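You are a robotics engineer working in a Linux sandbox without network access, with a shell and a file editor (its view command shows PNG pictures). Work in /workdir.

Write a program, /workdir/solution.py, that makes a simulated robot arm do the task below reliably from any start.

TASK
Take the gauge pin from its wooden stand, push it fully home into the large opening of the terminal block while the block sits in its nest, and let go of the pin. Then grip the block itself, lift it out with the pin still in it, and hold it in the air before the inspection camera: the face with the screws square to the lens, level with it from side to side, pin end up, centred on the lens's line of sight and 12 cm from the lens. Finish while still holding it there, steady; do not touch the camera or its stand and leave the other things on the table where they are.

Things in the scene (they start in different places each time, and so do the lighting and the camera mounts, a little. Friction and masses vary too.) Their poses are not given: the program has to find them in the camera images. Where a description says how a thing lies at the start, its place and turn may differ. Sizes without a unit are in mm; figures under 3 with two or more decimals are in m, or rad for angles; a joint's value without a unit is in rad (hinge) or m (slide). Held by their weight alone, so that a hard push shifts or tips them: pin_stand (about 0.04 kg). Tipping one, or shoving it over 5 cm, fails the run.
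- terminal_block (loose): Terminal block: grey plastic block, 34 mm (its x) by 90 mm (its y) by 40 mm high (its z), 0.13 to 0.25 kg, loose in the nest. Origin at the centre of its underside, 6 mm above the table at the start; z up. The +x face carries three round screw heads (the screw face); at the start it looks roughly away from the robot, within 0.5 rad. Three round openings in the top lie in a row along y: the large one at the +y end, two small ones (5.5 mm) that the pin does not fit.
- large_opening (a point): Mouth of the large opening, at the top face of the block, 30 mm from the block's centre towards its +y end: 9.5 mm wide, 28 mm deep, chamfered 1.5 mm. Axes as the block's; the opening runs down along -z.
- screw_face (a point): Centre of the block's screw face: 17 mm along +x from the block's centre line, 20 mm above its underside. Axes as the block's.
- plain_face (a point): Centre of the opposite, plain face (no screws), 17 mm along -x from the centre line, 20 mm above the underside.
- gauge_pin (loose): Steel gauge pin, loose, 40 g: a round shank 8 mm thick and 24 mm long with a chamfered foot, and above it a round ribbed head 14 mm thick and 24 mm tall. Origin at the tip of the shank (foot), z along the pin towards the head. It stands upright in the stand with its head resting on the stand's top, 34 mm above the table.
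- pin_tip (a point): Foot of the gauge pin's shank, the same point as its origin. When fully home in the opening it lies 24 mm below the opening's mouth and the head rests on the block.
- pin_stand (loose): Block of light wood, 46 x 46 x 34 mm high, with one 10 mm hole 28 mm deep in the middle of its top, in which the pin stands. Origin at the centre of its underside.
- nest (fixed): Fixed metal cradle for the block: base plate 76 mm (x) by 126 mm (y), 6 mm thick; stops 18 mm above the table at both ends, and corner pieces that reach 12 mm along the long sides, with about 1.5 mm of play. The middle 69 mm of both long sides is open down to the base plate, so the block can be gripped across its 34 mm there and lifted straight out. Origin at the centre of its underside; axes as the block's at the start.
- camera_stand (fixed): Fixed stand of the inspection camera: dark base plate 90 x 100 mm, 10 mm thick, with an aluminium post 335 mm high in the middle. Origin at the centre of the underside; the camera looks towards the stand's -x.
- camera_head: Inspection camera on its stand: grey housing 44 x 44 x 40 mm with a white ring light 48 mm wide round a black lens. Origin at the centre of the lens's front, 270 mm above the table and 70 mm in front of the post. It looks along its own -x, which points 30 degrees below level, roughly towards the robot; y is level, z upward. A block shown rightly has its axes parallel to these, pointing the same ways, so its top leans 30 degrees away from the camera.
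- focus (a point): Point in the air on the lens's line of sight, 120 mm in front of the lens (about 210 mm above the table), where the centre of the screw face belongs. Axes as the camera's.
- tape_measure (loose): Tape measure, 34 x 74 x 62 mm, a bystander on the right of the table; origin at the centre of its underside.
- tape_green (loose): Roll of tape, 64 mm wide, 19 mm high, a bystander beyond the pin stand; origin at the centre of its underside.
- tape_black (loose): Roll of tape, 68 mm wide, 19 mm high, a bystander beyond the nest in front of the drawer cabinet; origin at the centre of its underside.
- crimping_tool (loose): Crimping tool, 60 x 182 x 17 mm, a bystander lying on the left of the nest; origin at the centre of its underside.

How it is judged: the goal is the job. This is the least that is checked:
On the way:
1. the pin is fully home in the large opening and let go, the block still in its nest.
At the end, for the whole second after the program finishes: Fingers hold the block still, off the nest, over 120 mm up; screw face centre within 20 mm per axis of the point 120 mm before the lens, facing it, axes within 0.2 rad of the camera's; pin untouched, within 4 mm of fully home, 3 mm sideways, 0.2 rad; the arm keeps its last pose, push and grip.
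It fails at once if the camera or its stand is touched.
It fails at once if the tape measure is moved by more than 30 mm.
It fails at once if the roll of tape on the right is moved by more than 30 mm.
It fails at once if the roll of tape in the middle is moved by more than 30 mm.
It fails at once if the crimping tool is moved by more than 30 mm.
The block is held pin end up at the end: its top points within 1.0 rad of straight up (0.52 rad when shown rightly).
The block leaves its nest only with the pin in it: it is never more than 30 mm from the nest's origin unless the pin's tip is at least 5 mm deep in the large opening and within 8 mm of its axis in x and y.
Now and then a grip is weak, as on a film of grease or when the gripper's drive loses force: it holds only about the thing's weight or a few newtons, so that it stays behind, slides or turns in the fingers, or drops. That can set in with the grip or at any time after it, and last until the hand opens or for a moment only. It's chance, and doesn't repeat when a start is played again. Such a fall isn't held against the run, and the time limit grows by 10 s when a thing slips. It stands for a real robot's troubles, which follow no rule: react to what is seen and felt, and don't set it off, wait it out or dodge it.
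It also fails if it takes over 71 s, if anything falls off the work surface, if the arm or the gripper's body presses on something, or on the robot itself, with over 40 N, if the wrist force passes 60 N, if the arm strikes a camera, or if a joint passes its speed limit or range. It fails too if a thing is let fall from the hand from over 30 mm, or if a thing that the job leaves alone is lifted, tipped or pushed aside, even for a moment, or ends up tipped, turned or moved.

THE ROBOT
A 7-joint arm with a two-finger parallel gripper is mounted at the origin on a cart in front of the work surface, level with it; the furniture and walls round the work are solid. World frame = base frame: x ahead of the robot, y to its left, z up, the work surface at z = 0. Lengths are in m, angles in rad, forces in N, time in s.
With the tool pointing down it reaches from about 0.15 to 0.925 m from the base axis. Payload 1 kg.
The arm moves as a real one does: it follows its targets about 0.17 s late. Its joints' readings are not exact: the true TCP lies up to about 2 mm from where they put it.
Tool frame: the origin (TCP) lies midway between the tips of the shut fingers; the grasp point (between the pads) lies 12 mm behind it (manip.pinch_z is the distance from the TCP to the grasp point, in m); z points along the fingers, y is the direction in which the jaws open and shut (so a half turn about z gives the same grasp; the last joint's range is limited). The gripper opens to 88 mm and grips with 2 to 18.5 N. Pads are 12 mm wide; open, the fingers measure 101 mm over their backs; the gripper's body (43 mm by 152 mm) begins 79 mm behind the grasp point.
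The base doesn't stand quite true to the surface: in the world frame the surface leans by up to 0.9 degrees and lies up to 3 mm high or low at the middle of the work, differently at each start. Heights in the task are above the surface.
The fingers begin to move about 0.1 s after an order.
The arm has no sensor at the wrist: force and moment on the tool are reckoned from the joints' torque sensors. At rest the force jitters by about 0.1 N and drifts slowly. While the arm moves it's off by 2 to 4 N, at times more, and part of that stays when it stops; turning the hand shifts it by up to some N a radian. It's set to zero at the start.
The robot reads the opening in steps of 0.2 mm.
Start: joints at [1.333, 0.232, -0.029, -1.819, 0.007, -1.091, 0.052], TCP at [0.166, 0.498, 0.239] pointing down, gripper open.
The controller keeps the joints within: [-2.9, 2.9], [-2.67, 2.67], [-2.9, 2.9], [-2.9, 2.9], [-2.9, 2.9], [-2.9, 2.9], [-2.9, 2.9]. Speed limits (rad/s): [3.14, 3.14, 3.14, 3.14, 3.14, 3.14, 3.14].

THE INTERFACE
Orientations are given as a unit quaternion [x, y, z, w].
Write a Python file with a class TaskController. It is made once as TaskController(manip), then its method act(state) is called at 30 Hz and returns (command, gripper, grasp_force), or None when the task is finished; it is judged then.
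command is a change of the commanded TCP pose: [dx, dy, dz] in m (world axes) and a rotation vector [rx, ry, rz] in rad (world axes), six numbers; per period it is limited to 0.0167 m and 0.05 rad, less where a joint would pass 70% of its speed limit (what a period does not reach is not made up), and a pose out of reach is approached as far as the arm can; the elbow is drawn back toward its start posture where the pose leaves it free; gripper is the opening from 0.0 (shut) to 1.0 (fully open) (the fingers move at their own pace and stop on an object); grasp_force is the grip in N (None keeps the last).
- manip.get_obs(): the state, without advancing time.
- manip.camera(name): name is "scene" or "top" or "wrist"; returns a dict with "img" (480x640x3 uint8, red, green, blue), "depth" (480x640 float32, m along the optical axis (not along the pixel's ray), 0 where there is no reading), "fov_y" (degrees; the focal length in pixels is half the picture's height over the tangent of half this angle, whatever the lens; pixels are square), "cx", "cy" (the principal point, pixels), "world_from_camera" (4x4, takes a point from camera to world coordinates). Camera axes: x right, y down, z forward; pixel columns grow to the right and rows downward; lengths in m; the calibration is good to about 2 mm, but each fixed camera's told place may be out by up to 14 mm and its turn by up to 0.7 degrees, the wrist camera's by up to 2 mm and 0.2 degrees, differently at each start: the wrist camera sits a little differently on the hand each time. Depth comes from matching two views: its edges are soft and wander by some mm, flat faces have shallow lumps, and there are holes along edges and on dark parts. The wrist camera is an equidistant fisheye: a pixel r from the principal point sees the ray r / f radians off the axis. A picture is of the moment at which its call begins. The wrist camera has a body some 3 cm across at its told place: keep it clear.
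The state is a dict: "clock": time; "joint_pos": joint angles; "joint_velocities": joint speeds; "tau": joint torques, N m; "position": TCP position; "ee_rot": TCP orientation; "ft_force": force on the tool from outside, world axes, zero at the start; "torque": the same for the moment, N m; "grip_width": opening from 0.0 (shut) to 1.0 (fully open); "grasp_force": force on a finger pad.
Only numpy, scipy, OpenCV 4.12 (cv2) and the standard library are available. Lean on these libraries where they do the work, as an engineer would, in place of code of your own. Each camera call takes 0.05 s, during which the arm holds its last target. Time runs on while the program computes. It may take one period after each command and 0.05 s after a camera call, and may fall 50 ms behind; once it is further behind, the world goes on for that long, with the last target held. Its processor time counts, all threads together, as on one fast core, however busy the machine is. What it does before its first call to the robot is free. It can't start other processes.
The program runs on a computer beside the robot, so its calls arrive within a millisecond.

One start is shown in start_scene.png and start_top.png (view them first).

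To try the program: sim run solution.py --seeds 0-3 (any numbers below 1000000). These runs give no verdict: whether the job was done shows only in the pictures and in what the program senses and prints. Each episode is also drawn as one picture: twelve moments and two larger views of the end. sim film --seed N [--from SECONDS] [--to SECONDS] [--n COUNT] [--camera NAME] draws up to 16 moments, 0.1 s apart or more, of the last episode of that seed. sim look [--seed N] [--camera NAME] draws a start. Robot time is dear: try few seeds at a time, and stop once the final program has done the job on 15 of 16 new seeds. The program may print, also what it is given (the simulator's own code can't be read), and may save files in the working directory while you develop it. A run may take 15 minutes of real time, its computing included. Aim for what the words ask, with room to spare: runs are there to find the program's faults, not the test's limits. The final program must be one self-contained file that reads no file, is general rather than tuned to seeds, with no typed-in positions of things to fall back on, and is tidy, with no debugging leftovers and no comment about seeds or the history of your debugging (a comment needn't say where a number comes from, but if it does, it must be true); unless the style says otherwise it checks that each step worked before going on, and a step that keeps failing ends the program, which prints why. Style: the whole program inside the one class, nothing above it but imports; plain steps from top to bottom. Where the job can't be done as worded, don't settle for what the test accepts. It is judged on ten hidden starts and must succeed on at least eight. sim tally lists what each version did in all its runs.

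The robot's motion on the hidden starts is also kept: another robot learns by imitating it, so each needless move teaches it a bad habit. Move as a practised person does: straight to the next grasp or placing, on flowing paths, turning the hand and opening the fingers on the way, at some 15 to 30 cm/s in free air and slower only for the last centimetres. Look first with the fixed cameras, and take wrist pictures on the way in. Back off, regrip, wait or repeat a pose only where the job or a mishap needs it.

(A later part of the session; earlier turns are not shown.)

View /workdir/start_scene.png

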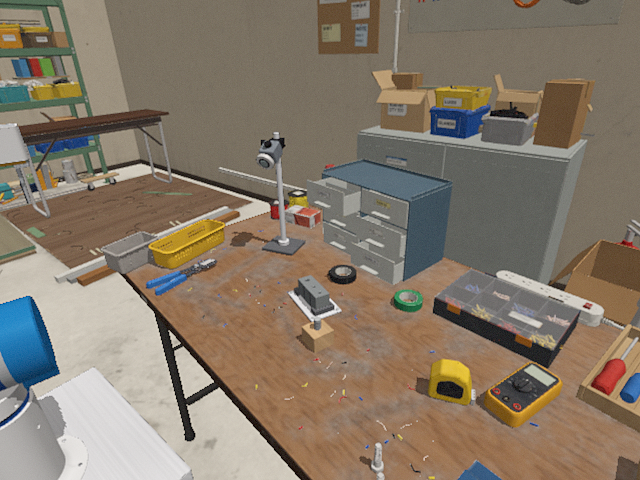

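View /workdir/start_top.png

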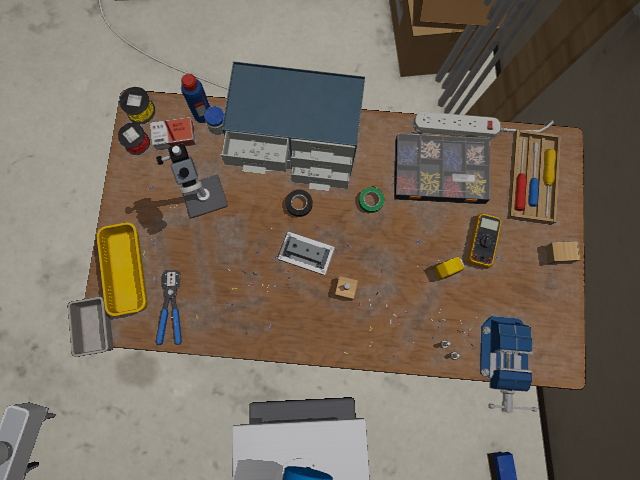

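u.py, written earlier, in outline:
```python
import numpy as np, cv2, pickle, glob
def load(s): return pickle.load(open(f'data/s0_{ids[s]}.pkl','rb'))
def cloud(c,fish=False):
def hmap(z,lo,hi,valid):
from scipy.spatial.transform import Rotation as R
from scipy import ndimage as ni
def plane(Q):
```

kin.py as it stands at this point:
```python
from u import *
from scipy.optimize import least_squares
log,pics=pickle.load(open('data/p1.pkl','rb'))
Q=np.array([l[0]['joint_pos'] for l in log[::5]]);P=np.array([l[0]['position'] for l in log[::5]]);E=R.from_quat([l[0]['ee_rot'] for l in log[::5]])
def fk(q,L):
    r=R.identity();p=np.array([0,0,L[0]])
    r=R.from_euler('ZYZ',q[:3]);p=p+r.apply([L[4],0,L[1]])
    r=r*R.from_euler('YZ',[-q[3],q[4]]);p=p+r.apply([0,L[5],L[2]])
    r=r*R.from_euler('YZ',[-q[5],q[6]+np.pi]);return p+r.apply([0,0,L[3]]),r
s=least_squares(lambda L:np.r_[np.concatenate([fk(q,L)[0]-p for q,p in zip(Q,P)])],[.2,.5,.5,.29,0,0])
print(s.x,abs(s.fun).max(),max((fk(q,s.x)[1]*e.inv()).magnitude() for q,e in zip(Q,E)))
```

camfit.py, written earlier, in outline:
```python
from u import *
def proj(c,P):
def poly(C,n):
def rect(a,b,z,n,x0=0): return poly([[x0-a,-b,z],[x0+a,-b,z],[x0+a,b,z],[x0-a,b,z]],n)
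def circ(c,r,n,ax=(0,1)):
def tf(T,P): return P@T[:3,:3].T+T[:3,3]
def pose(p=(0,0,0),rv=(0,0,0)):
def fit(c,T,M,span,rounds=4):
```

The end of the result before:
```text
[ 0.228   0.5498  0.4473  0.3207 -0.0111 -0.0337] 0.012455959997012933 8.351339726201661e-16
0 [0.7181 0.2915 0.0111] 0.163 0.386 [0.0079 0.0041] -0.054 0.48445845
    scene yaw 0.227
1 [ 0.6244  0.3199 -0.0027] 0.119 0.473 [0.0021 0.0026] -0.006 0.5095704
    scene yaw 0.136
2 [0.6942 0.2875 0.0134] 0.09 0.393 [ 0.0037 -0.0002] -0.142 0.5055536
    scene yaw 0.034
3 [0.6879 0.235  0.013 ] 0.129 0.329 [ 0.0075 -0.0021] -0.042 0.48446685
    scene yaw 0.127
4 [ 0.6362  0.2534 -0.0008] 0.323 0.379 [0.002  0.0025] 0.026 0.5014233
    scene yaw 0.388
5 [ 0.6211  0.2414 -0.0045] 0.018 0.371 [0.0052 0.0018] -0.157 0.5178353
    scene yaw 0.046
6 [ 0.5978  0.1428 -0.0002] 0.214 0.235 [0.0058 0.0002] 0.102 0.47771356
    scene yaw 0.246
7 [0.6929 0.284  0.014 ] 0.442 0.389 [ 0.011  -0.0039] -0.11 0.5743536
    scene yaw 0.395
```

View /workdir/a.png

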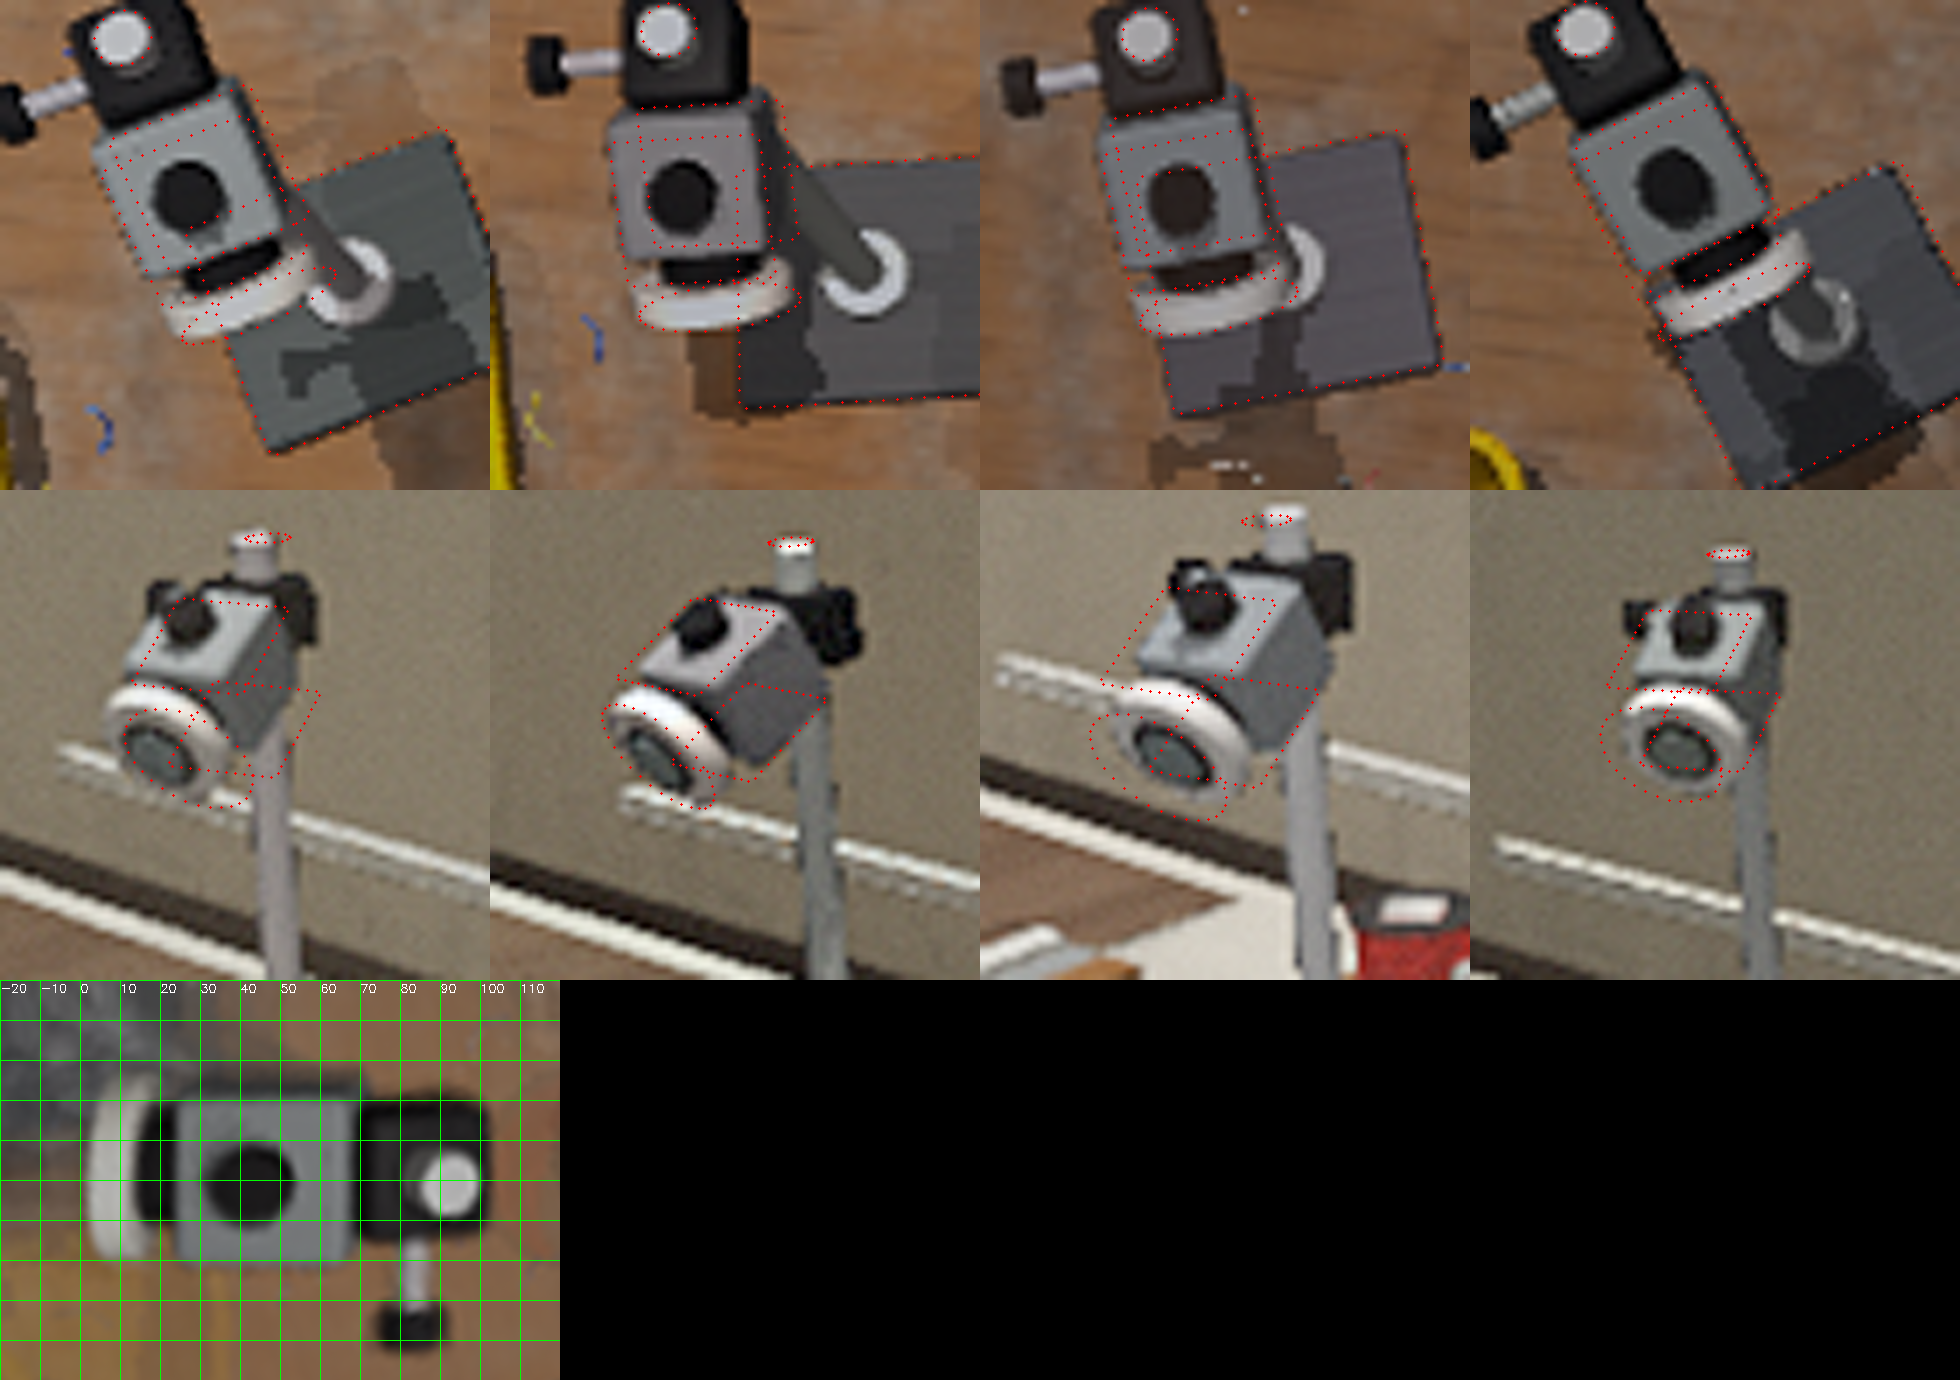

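```bash
cd /workdir; cat > kin.py <<'E'
from u import *
log,pics=pickle.load(open('data/p1.pkl','rb'))
Q=np.array([l[0]['joint_pos'] for l in log]);P=np.array([l[0]['position'] for l in log])
A=[]
for q in Q:
    r1=R.from_euler('Z',q[0]);r3=R.from_euler('ZYZ',q[:3]);r4=r3*R.from_euler('Y',-q[3]);r5=r4*R.from_euler('Z',q[4]);r6=r5*R.from_euler('Y',-q[5])
    A.append(np.hstack([r1.as_matrix(),r3.as_matrix()[:,[0,2]],r4.as_matrix()[:,[0,2]],r6.as_matrix()[:,[1]]]))
A=np.vstack(A);b=(P+[0,0,.29]).ravel();x=np.linalg.lstsq(A,b,rcond=None)[0];print(x,abs(A@x-b).max());print(Q[::40])
E
python3 kin.py
cat > v.py <<'E'
from camfit import *
for s in range(8):
    d=load(s);c=d['top'];P=cloud(c)
    m=(c['depth']>0)&(P[...,0]>.3)&(P[...,0]<.85)&(abs(P[...,1])<.5)
    k,_=plane(P[m&(abs(P[...,2])<.04)]);h=P[...,2]-(P[...,:2]-[.5,0])@k[:2]-k[2]
    l,n=ni.label(m&(h>.27)&(h<.35));mm=l==np.argmax(np.bincount(l.ravel())[1:])+1;q=P[mm][:,:2]
    a=np.linalg.eigh(np.cov(q.T))[1][:,1];a*=np.sign(a[0]);y=np.arctan2(a[1],a[0]);xy=q.mean(0)+.03*a
    T0=pose([*xy,(xy-[.5,0])@k[:2]+k[2]],[k[1],-k[0],0])@pose(rv=[0,0,y])
    Mp=rect(.045,.05,.007,25)
    Mh=np.vstack([circ([0,0,.335],.008,20),inH(circ([.003,0,0],.024,32,(1,2))[1:16]),inH(circ([.013,0,0],.024,32,(1,2))[2:15]),inH(rect(.022,.021,.02,14,.046))])
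    Ta,sa=fit(c,T0,np.vstack([Mp,Mh]),[.012,.012,.3],3)
    Th,sh=fit(c,Ta,Mh,[.004,.004,.08],3);Tp,sp=fit(c,Ta,Mp,[.005,.005,.08],3)
    yw=lambda T:round(np.arctan2(T[1,0],T[0,0]),3)
    q=tf(np.linalg.inv(Th@H),P[mm]);q=q[(abs(q[:,0]-.046)<.018)&(abs(q[:,1])<.018)]
    print(s,yw(Ta),yw(Th),yw(Tp),Th[:3,3],(Tp-Th)[:2,3],np.round([sa,sh,sp],2),np.median(q[:,2]))
E
python3 v.py
```

```text
[-0.0001  0.0599  0.2295 -0.0144  0.527  -0.0042  0.4712 -0.0915] 0.003949210330317865
[[ 1.3335  0.2315 -0.0286 -1.8203  0.0076 -1.0909  0.0521]
 [ 1.2713  0.0563 -0.2064 -2.042   0.0132 -1.0442  0.6498]
 [ 0.7741 -0.054  -0.4645 -2.1676 -0.0273 -1.0223  1.4897]
 [ 0.4866 -0.0105 -0.3874 -2.1407 -0.0051 -1.0108  1.6007]
 [-0.1093  0.5199 -0.2475 -1.6756  0.1471 -0.9646  1.0919]
 [-0.1907  0.5602 -0.1385 -1.716   0.0946 -0.8726  1.1308]
 [-0.1082  0.479  -0.0876 -1.8531  0.0545 -0.8117  1.2764]
 [ 0.0559  0.3857 -0.0643 -1.9806  0.0332 -0.774   1.4725]
 [ 0.0445  0.4149 -0.0507 -1.9947  0.029  -0.7335  1.4766]
 [ 0.041   0.4129 -0.0438 -1.9934  0.0247 -0.7362  1.4825]
 [ 0.0346  0.4093 -0.0406 -1.9983  0.0227 -0.7344  1.4804]]
0 0.183 0.201 0.197 [0.7178 0.2927 0.0111] [-0.0025 -0.0017] [0.53 0.63 0.47] 0.017444944345515023
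1 0.125 0.129 0.117 [ 0.6244  0.3209 -0.0026] [-0.0024 -0.0016] [0.55 0.65 0.45] 0.018633959103979168
2 0.104 0.081 0.111 [0.6944 0.2867 0.0134] [-0.003   0.0013] [0.54 0.63 0.48] 0.019900726479176553
3 0.148 0.155 0.151 [0.6877 0.2358 0.013 ] [-0.0009 -0.0008] [0.53 0.61 0.45] 0.017181429126557166
4 0.299 0.306 0.306 [ 0.6373  0.2544 -0.0009] [-0.0017 -0.0009] [0.55 0.64 0.49] 0.015544576168140783
5 0.024 0.024 0.031 [ 0.6213  0.2426 -0.0045] [-0.0008 -0.0012] [0.55 0.66 0.47] 0.017340397346521697
6 0.197 0.218 0.173 [ 0.598   0.1443 -0.0002] [-0.0016 -0.002 ] [0.51 0.62 0.43] 0.021536755974315792
7 0.467 0.495 0.44 [0.6927 0.2846 0.0141] [-0.0001 -0.0001] [0.59 0.67 0.53] 0.018607689204724706
```

```bash
cd /workdir; cat > v.py <<'E'
from u import *
out=[];sets=[]
cols=[(255,0,0),(0,0,255),(0,150,0),(0,0,0)]
for s in range(8):
    d=load(s);st=d['st'];c=dict(d['wrist'])
    T=np.eye(4);T[:3,:3]=R.from_quat(st['ee_rot']).as_matrix();T[:3,3]=st['position']
    c['world_from_camera']=M=np.linalg.inv(T)@c['world_from_camera']
    P=cloud(c,1);ok=c['depth']>0
    o=[]
    for sg in(-1,1):
        q=P[ok&(abs(P[...,1]-sg*.048)<.01)&(P[...,2]>-.05)&(P[...,2]<-.005)&(abs(P[...,0])<.012)]
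        o+=[np.median(q[:,1]),np.percentile(q[:,0],75)]
    q=P[ok&(abs(P[...,1])<.035)&(P[...,2]<-.095)]
    print(s,np.array(o)*1e3,'mid',(o[0]+o[2])*500,'body x',np.median(q[:,0])*1e3)
    if s<4: sets.append((P[ok&(P[...,2]<.02)],cols[s]))
    Y,Z=np.meshgrid(np.arange(-.06,.06,.000125),np.arange(.015,-.03,-.000125))
    Mi=np.linalg.inv(M);q=np.stack([Y*0+.006,Y,Z],-1)@Mi[:3,:3].T+Mi[:3,3];r=np.hypot(q[...,0],q[...,1]);f=240/np.tan(np.radians(c['fov_y'])/2)
    uv=(q[...,:2]*(np.arctan2(r,q[...,2])/r*f)[...,None]+[c['cx'],c['cy']]).astype(np.float32)
    im=cv2.remap(c['img'][...,::-1],uv[...,0],uv[...,1],cv2.INTER_CUBIC);im=(255*(im/255)**.6).astype(np.uint8)
    for y in(-.0505,-.044,.044,.0505): cv2.line(im,(int((y+.06)*8000),0),(int((y+.06)*8000),400),(0,0,255))
    cv2.line(im,(0,120),(960,120),(0,0,255));out.append(im)
cv2.imwrite('a.png',np.hstack([np.vstack(out[:4]),np.vstack(out[4:])]))
E
python3 v.py
```

View /workdir/a.png

```text
0 [-44.9467   4.5373  46.1373   4.3767] mid 0.5952905621271001 body x 20.072774338518215
1 [-46.7715   4.2904  44.5229   4.018 ] mid -1.1243001353515303 body x 19.864359911192974
2 [-45.2844   3.2065  46.6189   3.1456] mid 0.6672868754053971 body x 18.86785214400922
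3 [-45.9121   5.1434  46.0544   5.0788] mid 0.07113918347765105 body x 20.811261047944903
4 [-45.173    5.4049  46.0432   5.2124] mid 0.4351236902076471 body x 21.07499640096902
5 [-45.1889   6.0458  47.2325   5.1541] mid 1.0217785767795486 body x 21.53095134554653
6 [-45.1609   4.6119  46.7735   4.5168] mid 0.8063003599349354 body x 20.37348286069259
7 [-46.3111   4.4822  46.1025   4.7086] mid -0.10430416956792171 body x 20.33898358683731
```

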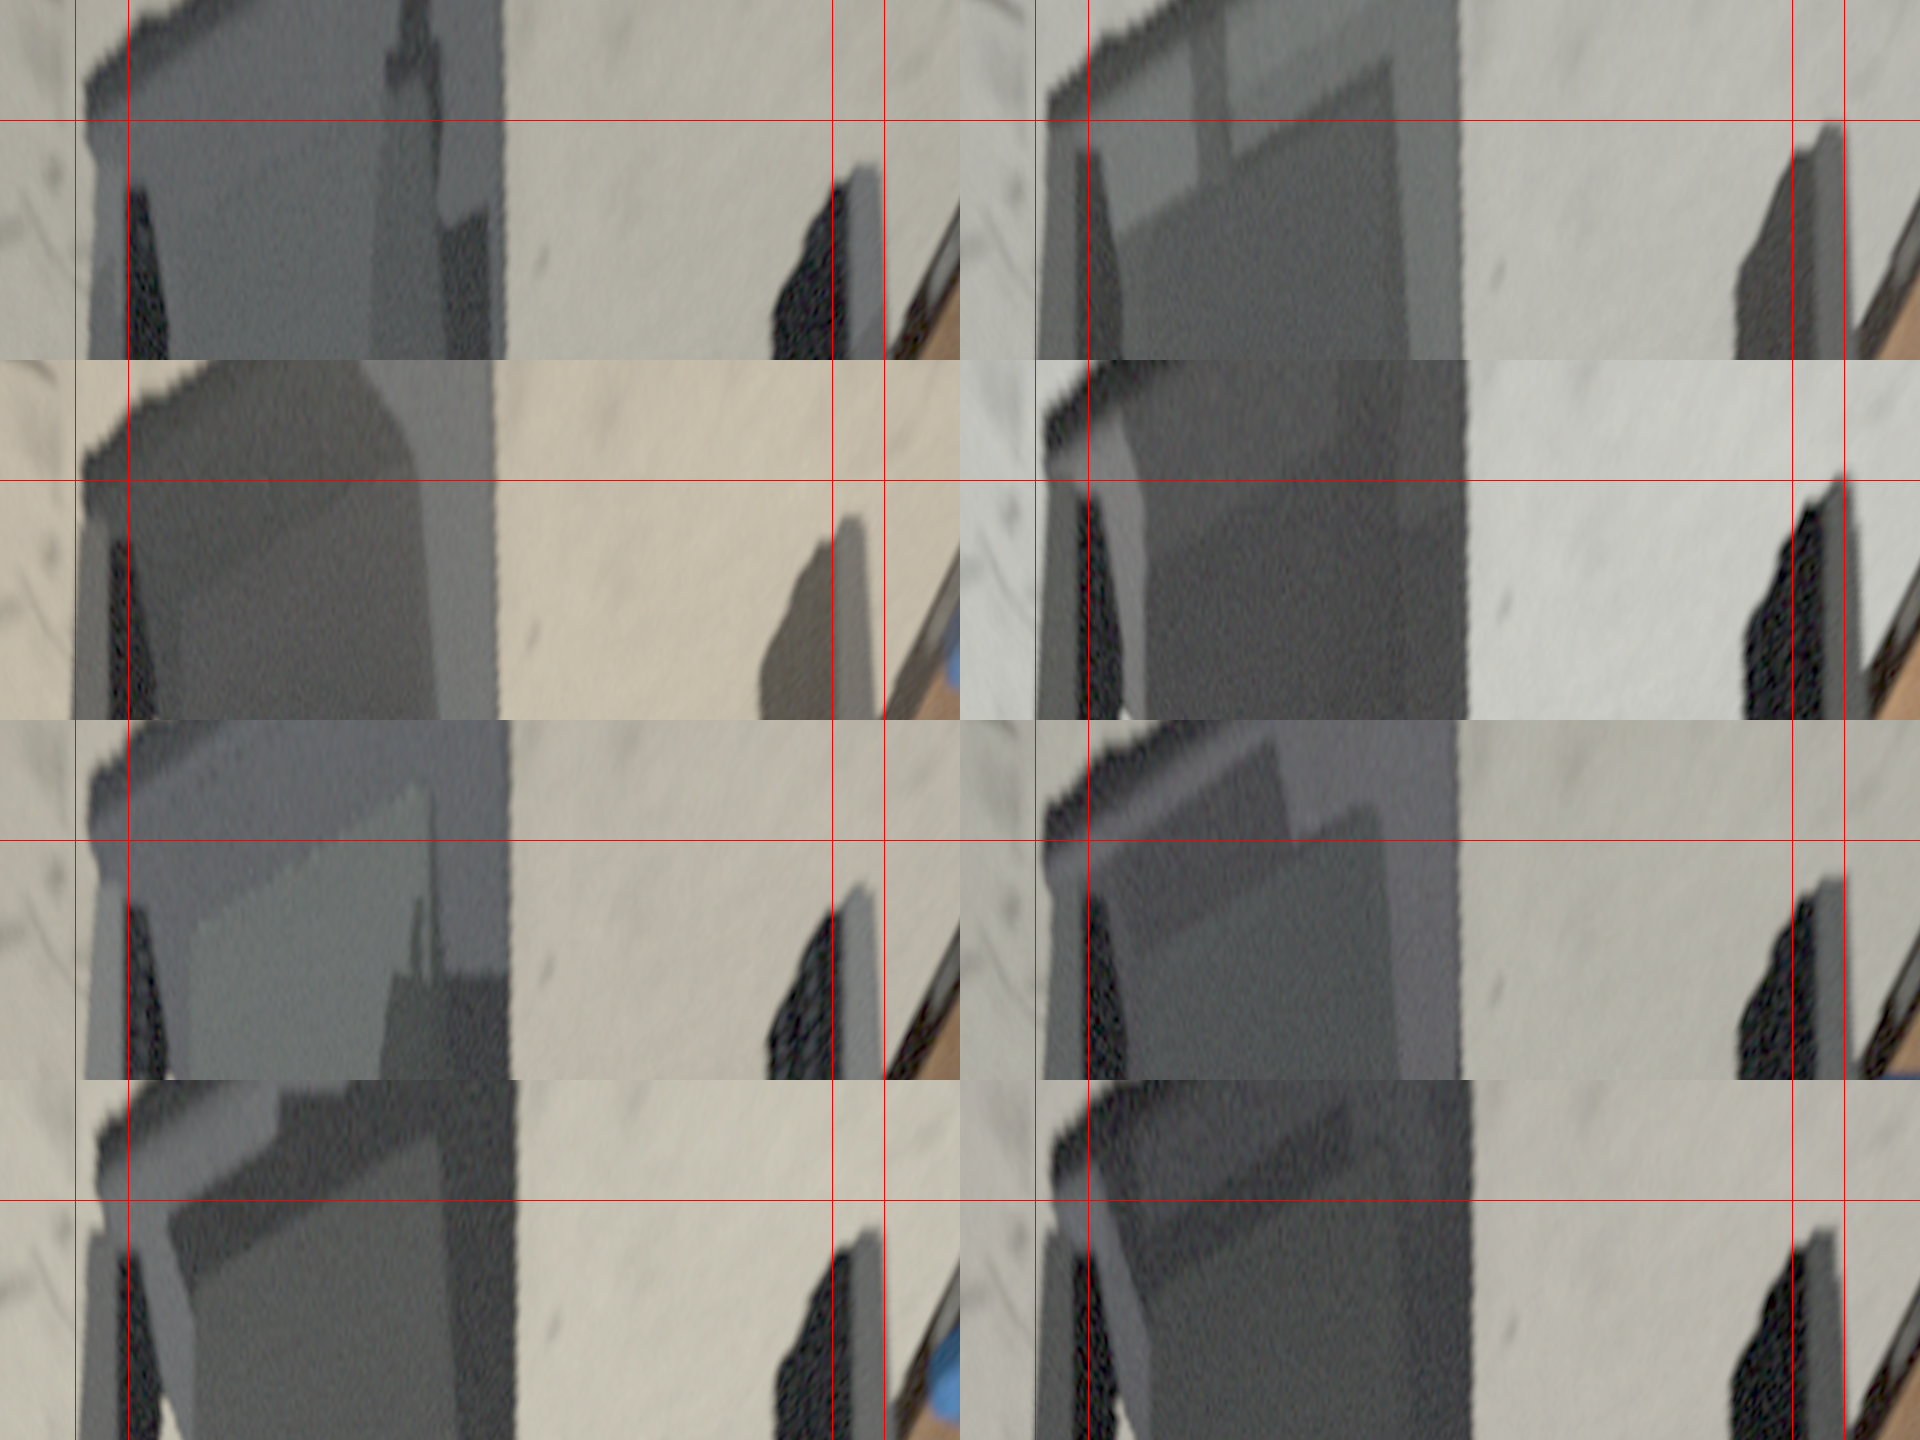

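```bash
cd /workdir; cat > solution.py <<'E'
from types import SimpleNamespace

import cv2
import numpy as np
from scipy import ndimage
from scipy.interpolate import BSpline
from scipy.optimize import least_squares
from scipy.spatial.distance import cdist
from scipy.spatial.transform import Rotation


class TaskController:
    PERIOD = 1 / 30
    SPEED = 0.28
    ACCELERATION = 0.7
    TURN_RATE = 1.1
    FULL_OPENING = 0.088
    GRIP_FORCE = 18.5
    UP = np.array([0.0, 0.0, 1.0])

    NEST_FLOOR = 0.006
    BLOCK_HALF = np.array([0.017, 0.045, 0.020])
    BLOCK_HEIGHT = 0.040
    MOUTH = np.array([0.0, 0.030, 0.040])
    STAND_HALF = 0.023
    STAND_HEIGHT = 0.034
    SHANK = 0.024
    PIN_LENGTH = 0.048
    HEAD_RADIUS = 0.007

    def __init__(self, manip):
        cv2.setNumThreads(1)
        self.manip = manip
        self.opening = self.FULL_OPENING
        self.rays = {}
        self.mount_error = np.zeros(3)
        self.steps = self.job()

    def act(self, state):
        self.state = state
        try:
            return next(self.steps), self.opening / self.FULL_OPENING, self.GRIP_FORCE
        except StopIteration:
            return None

    def job(self):
        self.target = self.hand()
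        self.survey()
        yield from self.take_pin()
        yield from self.insert_pin()
        yield from self.take_block()
        yield from self.show_block()

    def take_pin(self):
        def grasp():
            point = self.apply(self.pin, [0, 0, self.SHANK + 0.005])
            yaw = min(self.yaw(self.block), np.arctan2(point[1], point[0]) + 0.75)
            return self.on_table(point, yaw) @ self.grip([0, 0, 0])

        start, goal = self.target[:3, 3], grasp()[:3, 3]
        via = (start + goal) / 2
        via[0] = min(via[0], self.lens[0, 3] - 0.2)
        via[2] = 0.2
        self.plan([via, goal + 0.11 * self.UP, goal + 0.02 * self.UP], grasp(), steady=(0, 0.12), soft_end=0.02)
        yield from self.follow(0.4)
        self.look()
        self.opening = 0.042
        for left in (0.28, 0.16, 0.07):
            yield from self.follow(left)
            picture = self.look()
            self.see_standing_pin(picture)
            self.aim(grasp())
        yield from self.follow()
        yield from self.close_hand()
        self.held = np.linalg.inv(self.hand()) @ self.pin
        self.held[1, 3] = 0

    def insert_pin(self):
        def home():
            pose = self.block @ self.grip([0, 0, 0])
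            pose[:3, 3] = self.apply(self.block, self.MOUTH - self.SHANK * self.UP) - pose[:3, :3] @ self.held[:3, 3]
            return pose

        start, goal = self.target[:3, 3], home()[:3, 3]
        up = self.table[:3, 2]
        self.plan([start + 0.01 * up, start + 0.075 * up, goal + 0.065 * up, goal + 0.02 * up], home(),
                  steady=(0.04, 0.06), soft_end=0.03)
        yield from self.follow(self.path.length - 0.07)
        self.look()
        for left in (0.14, 0.09, 0.05):
            yield from self.follow(left)
            self.see_block(self.look())
            self.aim(home())
        yield from self.follow(0.028)
        rest = self.state["ft_force"][2]
        yield from self.follow(stop=lambda: self.state["ft_force"][2] - rest > 8)
        for _ in range(15):
            if self.state["ft_force"][2] - rest > 4:
                break
            yield self.step_to(self.pose(-0.0003 * up) @ self.target)
        self.opening = 0.058
        while self.width() < 0.04:
            yield np.zeros(6)
        self.see_block(self.look())

    def take_block(self):
        grasp = self.block @ self.grip([0, 0.012, 0.012])
        self.plan([grasp[:3, 3] + 0.03 * self.UP], grasp)
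        yield from self.follow()
        yield from self.close_hand()
        self.held = np.linalg.inv(self.hand()) @ self.block

    def show_block(self):
        goal = self.lens @ self.pose([-0.137, 0, -0.020]) @ np.linalg.inv(self.held)
        start = self.target[:3, 3]
        self.plan([start + 0.01 * self.UP, start + 0.06 * self.UP], goal, steady=(0.025, 0.0))
        yield from self.follow(self.path.length - 0.05)
        self.look()
        yield from self.follow()
        for _ in range(10):
            yield np.zeros(6)
        self.look()

    def close_hand(self):
        for _ in range(2):
            yield np.zeros(6)
        self.opening = 0.0
        widths = []
        while len(widths) < 6 or np.ptp(widths[-3:]) > 0.0003:
            yield np.zeros(6)
            widths.append(self.width())

    def grip(self, point):
        return (self.pose(point, [self.lean, 0, 0]) @ self.pose(turn=[0, 0, np.pi / 2])
                @ self.pose(turn=[np.pi, 0, 0]))

    # Seeing

    def survey(self):
        top = self.shoot("top")
        wrist = self.shoot("wrist")
        self.mount = np.linalg.inv(self.hand()) @ wrist.pose
        x, y, z = self.apply(np.linalg.inv(self.hand()), wrist.points[wrist.depth < 0.2]).T
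        fingers = (abs(x) < 0.012) & (z > -0.05) & (z < -0.005) & (abs(abs(y) - 0.048) < 0.01)
        middle = (np.median(y[fingers & (y > 0)]) + np.median(y[fingers & (y < 0)])) / 2
        body = np.median(x[(abs(y) < 0.035) & (z < -0.095)])
        self.mount_error = self.mount[:3, :3].T @ [body - 0.0204, middle - 0.0003, 0]

        points = top.points.reshape(-1, 3)
        points = points[(points[:, 0] > 0.27) & (np.hypot(points[:, 0], points[:, 1]) < 0.88)]
        self.table = np.eye(4)
        self.fit_table(points[::7])
        points = self.apply(np.linalg.inv(self.table), points)
        cell, corner = 0.003, np.array([0.2, -0.6])
        index = np.rint((points[:, :2] - corner) / cell).astype(int)
        inside = (index[:, 1] >= 0) & (index[:, 1] < 400) & (points[:, 2] > -0.03)
        total, count = np.zeros((2, 240, 400), np.float32)
        np.add.at(total, tuple(index[inside].T), points[inside, 2])
        np.add.at(count, tuple(index[inside].T), 1)
        relief = cv2.GaussianBlur(total, (0, 0), 1) / (cv2.GaussianBlur(count, (0, 0), 1) + 1e-3)
        grid = np.mgrid[-22:23, -22:23] * cell

        def match(shape, yaws, size):
            best = (np.inf,)
            for yaw in yaws:
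                a, b = grid[:, 22 - size:23 + size, 22 - size:23 + size]
                model = shape(abs(a * np.cos(yaw) + b * np.sin(yaw)), abs(b * np.cos(yaw) - a * np.sin(yaw)))
                model = cv2.GaussianBlur(model.astype(np.float32), (0, 0), 2)
                misfit, _, place, _ = cv2.minMaxLoc(cv2.matchTemplate(relief, model, cv2.TM_SQDIFF))
                best = min(best, (np.sqrt(misfit / model.size), yaw, place[::-1]))
            print('match', best)
            return self.table @ self.pose([*(corner + (np.array(best[2]) + size) * cell), 0], [0, 0, best[1]])

        nest = match(lambda a, b: 0.006 * ((a < 0.038) & (b < 0.063)) + 0.04 * ((a < 0.017) & (b < 0.045)),
                     np.linspace(-0.8, 0.8, 17), 22)
        stand = match(lambda a, b: 0.034 * (np.maximum(a, b) < 0.023) + 0.024 * (np.hypot(a, b) < 0.007),
                      np.arange(6) * np.pi / 12, 12)
        outline = np.vstack([self.rectangle(0.038, 0.063, 0.005), self.rectangle(0.017, 0.045, 0.046)])
        nest = self.fit_edges(top, nest, outline, 0.007, 0.15)
        self.block = nest @ self.pose(self.NEST_FLOOR * self.UP)
        self.pin = stand @ self.pose((self.STAND_HEIGHT - self.SHANK) * self.UP)

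        labels, count = ndimage.label((relief > 0.27) & (relief < 0.35))
        head = corner + cell * np.argwhere(labels == 1 + np.argmax(np.bincount(labels.ravel())[1:]))
        axis = np.linalg.eigh(np.cov(head.T))[1][:, 1]
        axis *= np.sign(axis @ head[0])
        post = self.table @ self.pose([*(head.mean(0) + 0.03 * axis), 0], [0, 0, np.arctan2(axis[1], axis[0])])
        lens = self.pose([-0.07, 0, 0.27], [0, -np.pi / 6, 0])
        ring = self.apply(self.pose(turn=[0, -np.pi / 2, 0]), self.circle(0.024, 0))
        ring = ring[ring[:, 0, 2] > 0.004]
        outline = np.vstack([self.rectangle(0.045, 0.05, 0.007), self.circle(0.008, 0.335),
                             self.apply(lens, np.vstack([ring + [0.003, 0, 0], ring + [0.013, 0, 0],
                                                         self.rectangle(0.022, 0.021, 0.02) + [0.046, 0, 0]]))])
        self.lens = self.fit_edges(top, post, outline, 0.014, 0.35) @ lens
        self.surveyed = SimpleNamespace(table=self.table, block=self.block, lens=self.lens, pin=self.pin)
        self.lean = 0.0

    def see_standing_pin(self, picture):
        top = self.pose(self.PIN_LENGTH * self.UP)
        guess = self.on_table(self.pin[:3, 3], 0, self.STAND_HEIGHT - self.SHANK)
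        found = self.fit_top(picture, guess @ top, (0.0, 0.0), self.HEAD_RADIUS, 0.04)
        if found is not None:
            self.pin = found @ np.linalg.inv(top)
        return found is not None

    def see_block(self, picture):
        top = self.pose(self.BLOCK_HEIGHT * self.UP)
        guess = self.on_table(self.block[:3, 3], self.yaw(self.block), self.NEST_FLOOR)
        found = self.fit_top(picture, guess @ top, self.BLOCK_HALF[:2], 0.0, 0.035)
        if found is None:
            return False
        self.block = found @ np.linalg.inv(top)
        change = self.table @ np.linalg.inv(self.surveyed.table)
        change[:3, 3] += self.block[:3, 3] - self.apply(change, self.surveyed.block[:3, 3])
        self.lens = change @ self.surveyed.lens
        return True

    def shoot(self, name):
        shot = self.manip.camera(name)
        rows, columns = shot["depth"].shape
        picture = SimpleNamespace(image=shot["img"], fisheye=name == "wrist", pose=shot["world_from_camera"],
                                  focal=rows / 2 / np.tan(np.radians(shot["fov_y"]) / 2),
                                  centre=np.array([shot["cx"], shot["cy"]]))
        if name not in self.rays:
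            xy = (np.dstack(np.meshgrid(np.arange(columns), np.arange(rows))) - picture.centre) / picture.focal
            if picture.fisheye:
                angle = np.linalg.norm(xy, axis=2, keepdims=True) + 1e-9
                xy *= np.tan(angle) / angle
            self.rays[name] = np.dstack([xy, np.ones((rows, columns))]).astype(np.float32)
        if picture.fisheye:
            picture.pose = picture.pose @ self.pose(-self.mount_error)
        picture.depth = np.where(shot["depth"] > 0, shot["depth"], np.float32(np.nan))
        picture.points = cv2.transform(self.rays[name] * picture.depth[..., None], picture.pose[:3])
        return picture

    def look(self):
        picture = self.shoot("wrist")
        picture.hand = picture.pose @ self.pose(self.mount_error) @ np.linalg.inv(self.mount)
        points = picture.points[::8, ::8].reshape(-1, 3)
        self.fit_table(points[points[:, 0] > 0.27])
        return picture

    def fit_table(self, points):
        heights = self.apply(np.linalg.inv(self.table), points)[:, 2]
        points = points[abs(heights) < 0.04]
        if len(points) < 600:
            return
        for _ in range(8):
            terms = np.c_[points[:, :2], np.ones(len(points))]
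            plane = np.linalg.lstsq(terms, points[:, 2], rcond=None)[0]
            misfit = points[:, 2] - terms @ plane
            points = points[abs(misfit) < 2.2 * misfit.std()]
        self.table = self.pose([0, 0, plane[2]], [plane[1], -plane[0], 0])

    def fit_top(self, picture, guess, half, radius, reach):
        def distance(xy, shift):
            c, s = np.cos(shift[2]), np.sin(shift[2])
            return self.box_distance((xy - shift[:2]) @ [[c, -s], [s, c]], half) - radius

        size = max(half) + radius + reach
        points = self.points_near(picture, guess, size, 2 if max(half) else 1)
        eye = self.apply(np.linalg.inv(guess), picture.pose[:3, 3])
        level = (abs(points[..., 2]) < 0.003) & (distance(points[..., :2], np.zeros(3)) < reach)
        labels, count = ndimage.label(ndimage.binary_opening(level))
        if count == 0:
            return None
        face = points[labels == 1 + np.argmax(np.bincount(labels.ravel())[1:])][:, :2]
        seen = cv2.contourArea(cv2.convexHull(face.astype(np.float32))) / (4 * np.prod(half) + np.pi * radius ** 2)
        if not 0.7 < seen < 1.5:
            return None
        below = points[points[..., 2] < -0.003]
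        beside = (eye + (below - eye) * eye[2] / (eye[2] - below[:, 2:]))[:, :2]
        start = np.r_[cv2.minAreaRect(face.astype(np.float32))[0], 0]
        face = face[distance(face, start) > -0.004]
        beside = beside[abs(distance(beside, start)) < 0.005]
        shift = least_squares(lambda v: np.r_[np.maximum(distance(face, v) + 0.001, 0),
                                              np.minimum(distance(beside, v) - 0.001, 0), 1e-3 * v[2]],
                              start, method="lm", x_scale=[1, 1, 30], ftol=1e-3, max_nfev=40).x
        return guess @ self.pose([*shift[:2], 0], [0, 0, shift[2]])

    def points_near(self, picture, frame, size, stride=1):
        corners = np.mgrid[-1:2, -1:2, -1:2].reshape(3, -1).T * [size, size, 0.02]
        pixels = self.project(picture, self.apply(frame, corners))
        (left, upper), (right, lower) = np.maximum([pixels.min(0), pixels.max(0)], 0).astype(int)
        return self.apply(np.linalg.inv(frame), picture.points[upper:lower:stride, left:right:stride])

    def fit_edges(self, picture, pose, outline, reach, turn):
        def moved(shift):
            return pose @ self.pose([*shift[:2], 0], [0, 0, shift[2]])

        shifts = np.mgrid[-6:7, -6:7, -6:7].reshape(3, -1).T / 6 * [reach, reach, turn]
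        for _ in range(3):
            pixels, ahead = self.project(picture, self.apply(pose, outline)).transpose(1, 0, 2)
            normals = (ahead - pixels)[:, ::-1] * [1, -1] / np.linalg.norm(ahead - pixels, axis=1, keepdims=True)
            rates = [((self.project(picture, self.apply(moved(nudge), outline[:, 0])) - pixels) * normals).sum(1)
                     for nudge in 1e-4 * np.eye(3)]
            offsets = np.rint(4e4 * shifts @ rates).astype(int)
            span = abs(offsets).max() + 10
            lines = pixels[:, None] + normals[:, None] * np.arange(-span, span + 1)[:, None] / 4
            colours = np.log(cv2.remap(picture.image, lines.astype(np.float32), None, cv2.INTER_LINEAR) + 12.0)
            contrast = np.linalg.norm(ndimage.gaussian_filter1d(colours, 2.5, axis=1, order=1), axis=2)
            contrast /= contrast + 0.07
            pose = moved(shifts[contrast[np.arange(len(outline)), offsets + span].sum(1).argmax()])
            shifts = shifts / 2.5
        return pose

    def project(self, picture, points):
        local = self.apply(np.linalg.inv(picture.pose), points)
        radius = np.linalg.norm(local[..., :2], axis=-1, keepdims=True) + 1e-9
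        scale = np.arctan2(radius, local[..., 2:]) / radius if picture.fisheye else 1 / local[..., 2:]
        return picture.centre + picture.focal * scale * local[..., :2]

    # Moving

    def plan(self, vias, goal, steady=(0.0, 0.0), soft_end=0.0):
        controls = np.vstack([self.target[:3, 3], *vias, goal[:3, 3]])
        knots = np.r_[0, 0, np.linspace(0, 1, len(controls) - 1), 1, 1]
        points = BSpline(knots, controls, 2)(np.linspace(0, 1, 200))
        along = np.r_[0, np.cumsum(np.linalg.norm(np.diff(points, axis=0), axis=1) + 1e-9)]
        share = np.clip((along - steady[0]) / (along[-1] - sum(steady)), 0, 1)
        share = share * share * (3 - 2 * share)
        turn = self.difference(self.target, goal)[3:]
        bend = np.linalg.norm(np.gradient(np.gradient(points, along, axis=0), along, axis=0), axis=1)
        speeds = np.minimum(self.SPEED, np.sqrt(1.5 * self.ACCELERATION / (bend + 1e-9)))
        speeds = np.minimum(speeds, self.TURN_RATE / (np.linalg.norm(turn) * abs(np.gradient(share, along)) + 1e-9))
        speeds[along > along[-1] - soft_end] = 0.045
        speeds[-1] = 0.01
        braking = speeds ** 2 + self.ACCELERATION * along
        speeds = np.sqrt(np.minimum.accumulate(braking[::-1])[::-1] - self.ACCELERATION * along)
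        self.path = SimpleNamespace(points=points, along=along, share=share, speeds=speeds, turn=turn,
                                    start=self.target, goal=goal, length=along[-1], done=0.0, speed=0.0,
                                    shifts=np.zeros((3, 6)))

    def aim(self, goal):
        self.path.shifts[0] = self.difference(self.path.goal, goal)

    def follow(self, left=0.0, stop=lambda: False):
        path = self.path
        while path.done < path.length - left:
            if stop():
                return False
            path.speed = min(path.speed + self.ACCELERATION * self.PERIOD,
                             np.interp(path.done, path.along, path.speeds))
            path.done += path.speed * self.PERIOD
            path.shifts[1:] += 0.4 * (path.shifts[:2] - path.shifts[1:])
            turn = path.turn * np.interp(path.done, path.along, path.share)
            pose = self.pose(turn=path.shifts[2, 3:]) @ self.pose(turn=turn) @ path.start
            pose[:3, 3] = path.shifts[2, :3] + [np.interp(path.done, path.along, axis) for axis in path.points.T]
            yield self.step_to(pose)
        return True

    def step_to(self, pose):
        command = self.difference(self.target, pose)
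        self.target = pose
        return command

    def hand(self):
        return self.pose(self.state["position"], Rotation.from_quat(self.state["ee_rot"]).as_rotvec())

    def width(self):
        return self.state["grip_width"] * self.FULL_OPENING

    # Geometry

    def on_table(self, point, yaw, height=None):
        point = self.apply(np.linalg.inv(self.table), point)
        return self.table @ self.pose([*point[:2], point[2] if height is None else height], [0, 0, yaw])

    @staticmethod
    def pose(point=(0, 0, 0), turn=(0, 0, 0)):
        matrix = np.eye(4)
        matrix[:3, :3] = cv2.Rodrigues(np.array(turn, float))[0]
        matrix[:3, 3] = point
        return matrix

    @staticmethod
    def apply(pose, points):
        return np.asarray(points) @ pose[:3, :3].T + pose[:3, 3]

    @staticmethod
    def difference(start, end):
        return np.r_[end[:3, 3] - start[:3, 3], Rotation.from_matrix(end[:3, :3] @ start[:3, :3].T).as_rotvec()]

    @staticmethod
    def yaw(pose):
        return np.arctan2(pose[1, 0], pose[0, 0])

    @staticmethod
    def box_distance(points, half):
        beyond = abs(points) - half
        return np.linalg.norm(np.maximum(beyond, 0), axis=-1) + np.minimum(beyond.max(axis=-1), 0)

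    @staticmethod
    def rectangle(half_x, half_y, height):
        corners = np.array([[-1, -1, 1], [1, -1, 1], [1, 1, 1], [-1, 1, 1]]) * [half_x, half_y, height]
        shares = np.linspace(0.05, 0.95, 18)[:, None] + [0, 0.01]
        return np.vstack([a + (b - a) * shares[..., None] for a, b in zip(corners, np.roll(corners, -1, 0))])

    @staticmethod
    def circle(radius, height):
        angles = np.linspace(0, 2 * np.pi, 28, endpoint=False)[:, None] + [0, 0.01]
        return np.dstack([radius * np.cos(angles), radius * np.sin(angles), np.full_like(angles, height)])
E
cat > devtail.py <<'E'

import pickle, time, traceback
np.set_printoptions(precision=4, suppress=True, linewidth=150)
Base = TaskController
class Rec:
    def __init__(s, m): s.m=m; s.pics=[]; s.pinch_z=m.pinch_z; s.n=0
    def camera(s, n):
        c=s.m.camera(n); s.pics.append((n,s.n,c)); return c
    def get_obs(s): return s.m.get_obs()
class TaskController(Base):
    def __init__(s, m):
        s.rec=Rec(m); s.log=[]; Base.__init__(s, s.rec)
    def fault(s, st, out): return out
    def phase(s):
        g=s.steps; o=[]
        while g is not None and g.gi_frame is not None: o.append(g.gi_code.co_name); g=g.gi_yieldfrom
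        return '/'.join(o[1:])
    def act(s, st):
        t=time.process_time()
        try: out=Base.act(s, st)
        except Exception: print(traceback.format_exc()); out=None
        if out is not None: out=s.fault(st,out)
        s.log.append((st,s.target.copy(),s.opening,s.phase(),time.process_time()-t)); s.rec.n+=1
        if out is None:
            s.rec.camera('top'); s.rec.camera('scene')
            key=int(abs(s.rec.pics[0][2]['world_from_camera'][0,3])*1e6)
            keep={k:v for k,v in s.__dict__.items() if isinstance(v,(np.ndarray,float,int)) or k=='surveyed'}
            pickle.dump((s.log,s.rec.pics,keep),open(f'/workdir/data/r_{key}.pkl','wb')); print('KEY',key,'t',st['clock'])
        return out
E
cat solution.py devtail.py > dev.py
cat > off.py <<'E'
from u import *
import time, importlib.util
from solution import TaskController as TC
class Fake:
    def __init__(s,d): s.d=d
    def camera(s,n): return s.d[n]
def surveyed(d,st):
    c=TC(Fake(d));c.state=st;c.target=c.hand();t=time.process_time();c.survey();c.dt=time.process_time()-t;return c
def run(key):
    log,pics,keep=pickle.load(open(f'data/r_{key}.pkl','rb'))
    d={}
    for n,i,p in pics: d.setdefault(n,p)
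    return log,pics,keep,surveyed(d,log[0][0])
if __name__=='__main__':
  for s in range(8):
    d=load(s);c=surveyed(d,d['st']);print(s,c.block[:3,3],round(c.yaw(c.block),3),c.pin[:3,3],c.lens[:3,3],round(c.yaw(c.lens),3),c.mount_error,round(c.dt,3))
E
OMP_NUM_THREADS=1 python3 off.py
```

```text
match (np.float64(0.0036179012461741216), np.float64(-0.6000000000000001), (87, 203))
match (np.float64(0.0047972011393162504), np.float64(1.0471975511965976), (92, 105))
0 [0.5264 0.0756 0.0149] -0.486 [ 0.512  -0.2491  0.0156] [0.7399 0.2626 0.2806] 1.037 [0.0003 0.0003 0.0001] 0.117
match (np.float64(0.0050122897673325), np.float64(0.5), (107, 207))
match (np.float64(0.004608513703130426), np.float64(1.3089969389957472), (89, 105))
1 [0.5861 0.0867 0.0018] 0.448 [ 0.5031 -0.2491  0.0037] [0.6225 0.3091 0.2676] 0.948 [-0.0014  0.0005  0.0002] 0.112
match (np.float64(0.0046946404470724155), np.float64(-0.4), (108, 191))
match (np.float64(0.004304447783564757), np.float64(1.3089969389957472), (89, 153))
2 [0.589  0.0408 0.0149] -0.413 [ 0.5029 -0.1052  0.0159] [0.7006 0.2874 0.2838] 1.039 [0.0004 0.0015 0.0005] 0.098
match (np.float64(0.0044398073006224085), np.float64(0.09999999999999998), (83, 159))
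match (np.float64(0.004354135625749882), np.float64(0.0), (116, 118))
3 [ 0.5131 -0.0581  0.0177] 0.081 [ 0.5838 -0.21    0.0231] [0.6652 0.2492 0.2828] 0.219 [-0.0002 -0.0004 -0.0001] 0.115
match (np.float64(0.003684537800535544), np.float64(-0.5), (105, 208))
match (np.float64(0.003737875092225277), np.float64(1.3089969389957472), (124, 94))
4 [0.5774 0.0882 0.0062] -0.429 [ 0.6081 -0.282   0.0099] [0.6159 0.2503 0.2698] 0.321 [ 0.0001 -0.0006 -0.0002] 0.115
match (np.float64(0.0039812105827598965), np.float64(-0.30000000000000004), (65, 187))
match (np.float64(0.003797086105443341), np.float64(1.0471975511965976), (31, 100))
5 [ 0.4572  0.0196 -0.0011] -0.225 [ 0.329  -0.2641 -0.0007] [0.6245 0.2312 0.2654] 1.58 [ 0.0007 -0.0011 -0.0003] 0.114
match (np.float64(0.004228629225817716), np.float64(-0.09999999999999998), (61, 209))
match (np.float64(0.003661894524947547), np.float64(0.2617993877991494), (77, 135))
6 [0.4482 0.0913 0.0071] -0.125 [ 0.4671 -0.159   0.0118] [0.5581 0.1381 0.2702] 0.126 [0.0005 0.     0.    ] 0.117
match (np.float64(0.004411678064031594), np.float64(-0.19999999999999996), (102, 229))
match (np.float64(0.005110511210153204), np.float64(0.0), (128, 142))
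7 [0.572  0.159  0.0162] -0.267 [ 0.6197 -0.1382  0.017 ] [0.6906 0.2743 0.2841] 0.731 [-0.0004  0.0001  0.    ] 0.114
```

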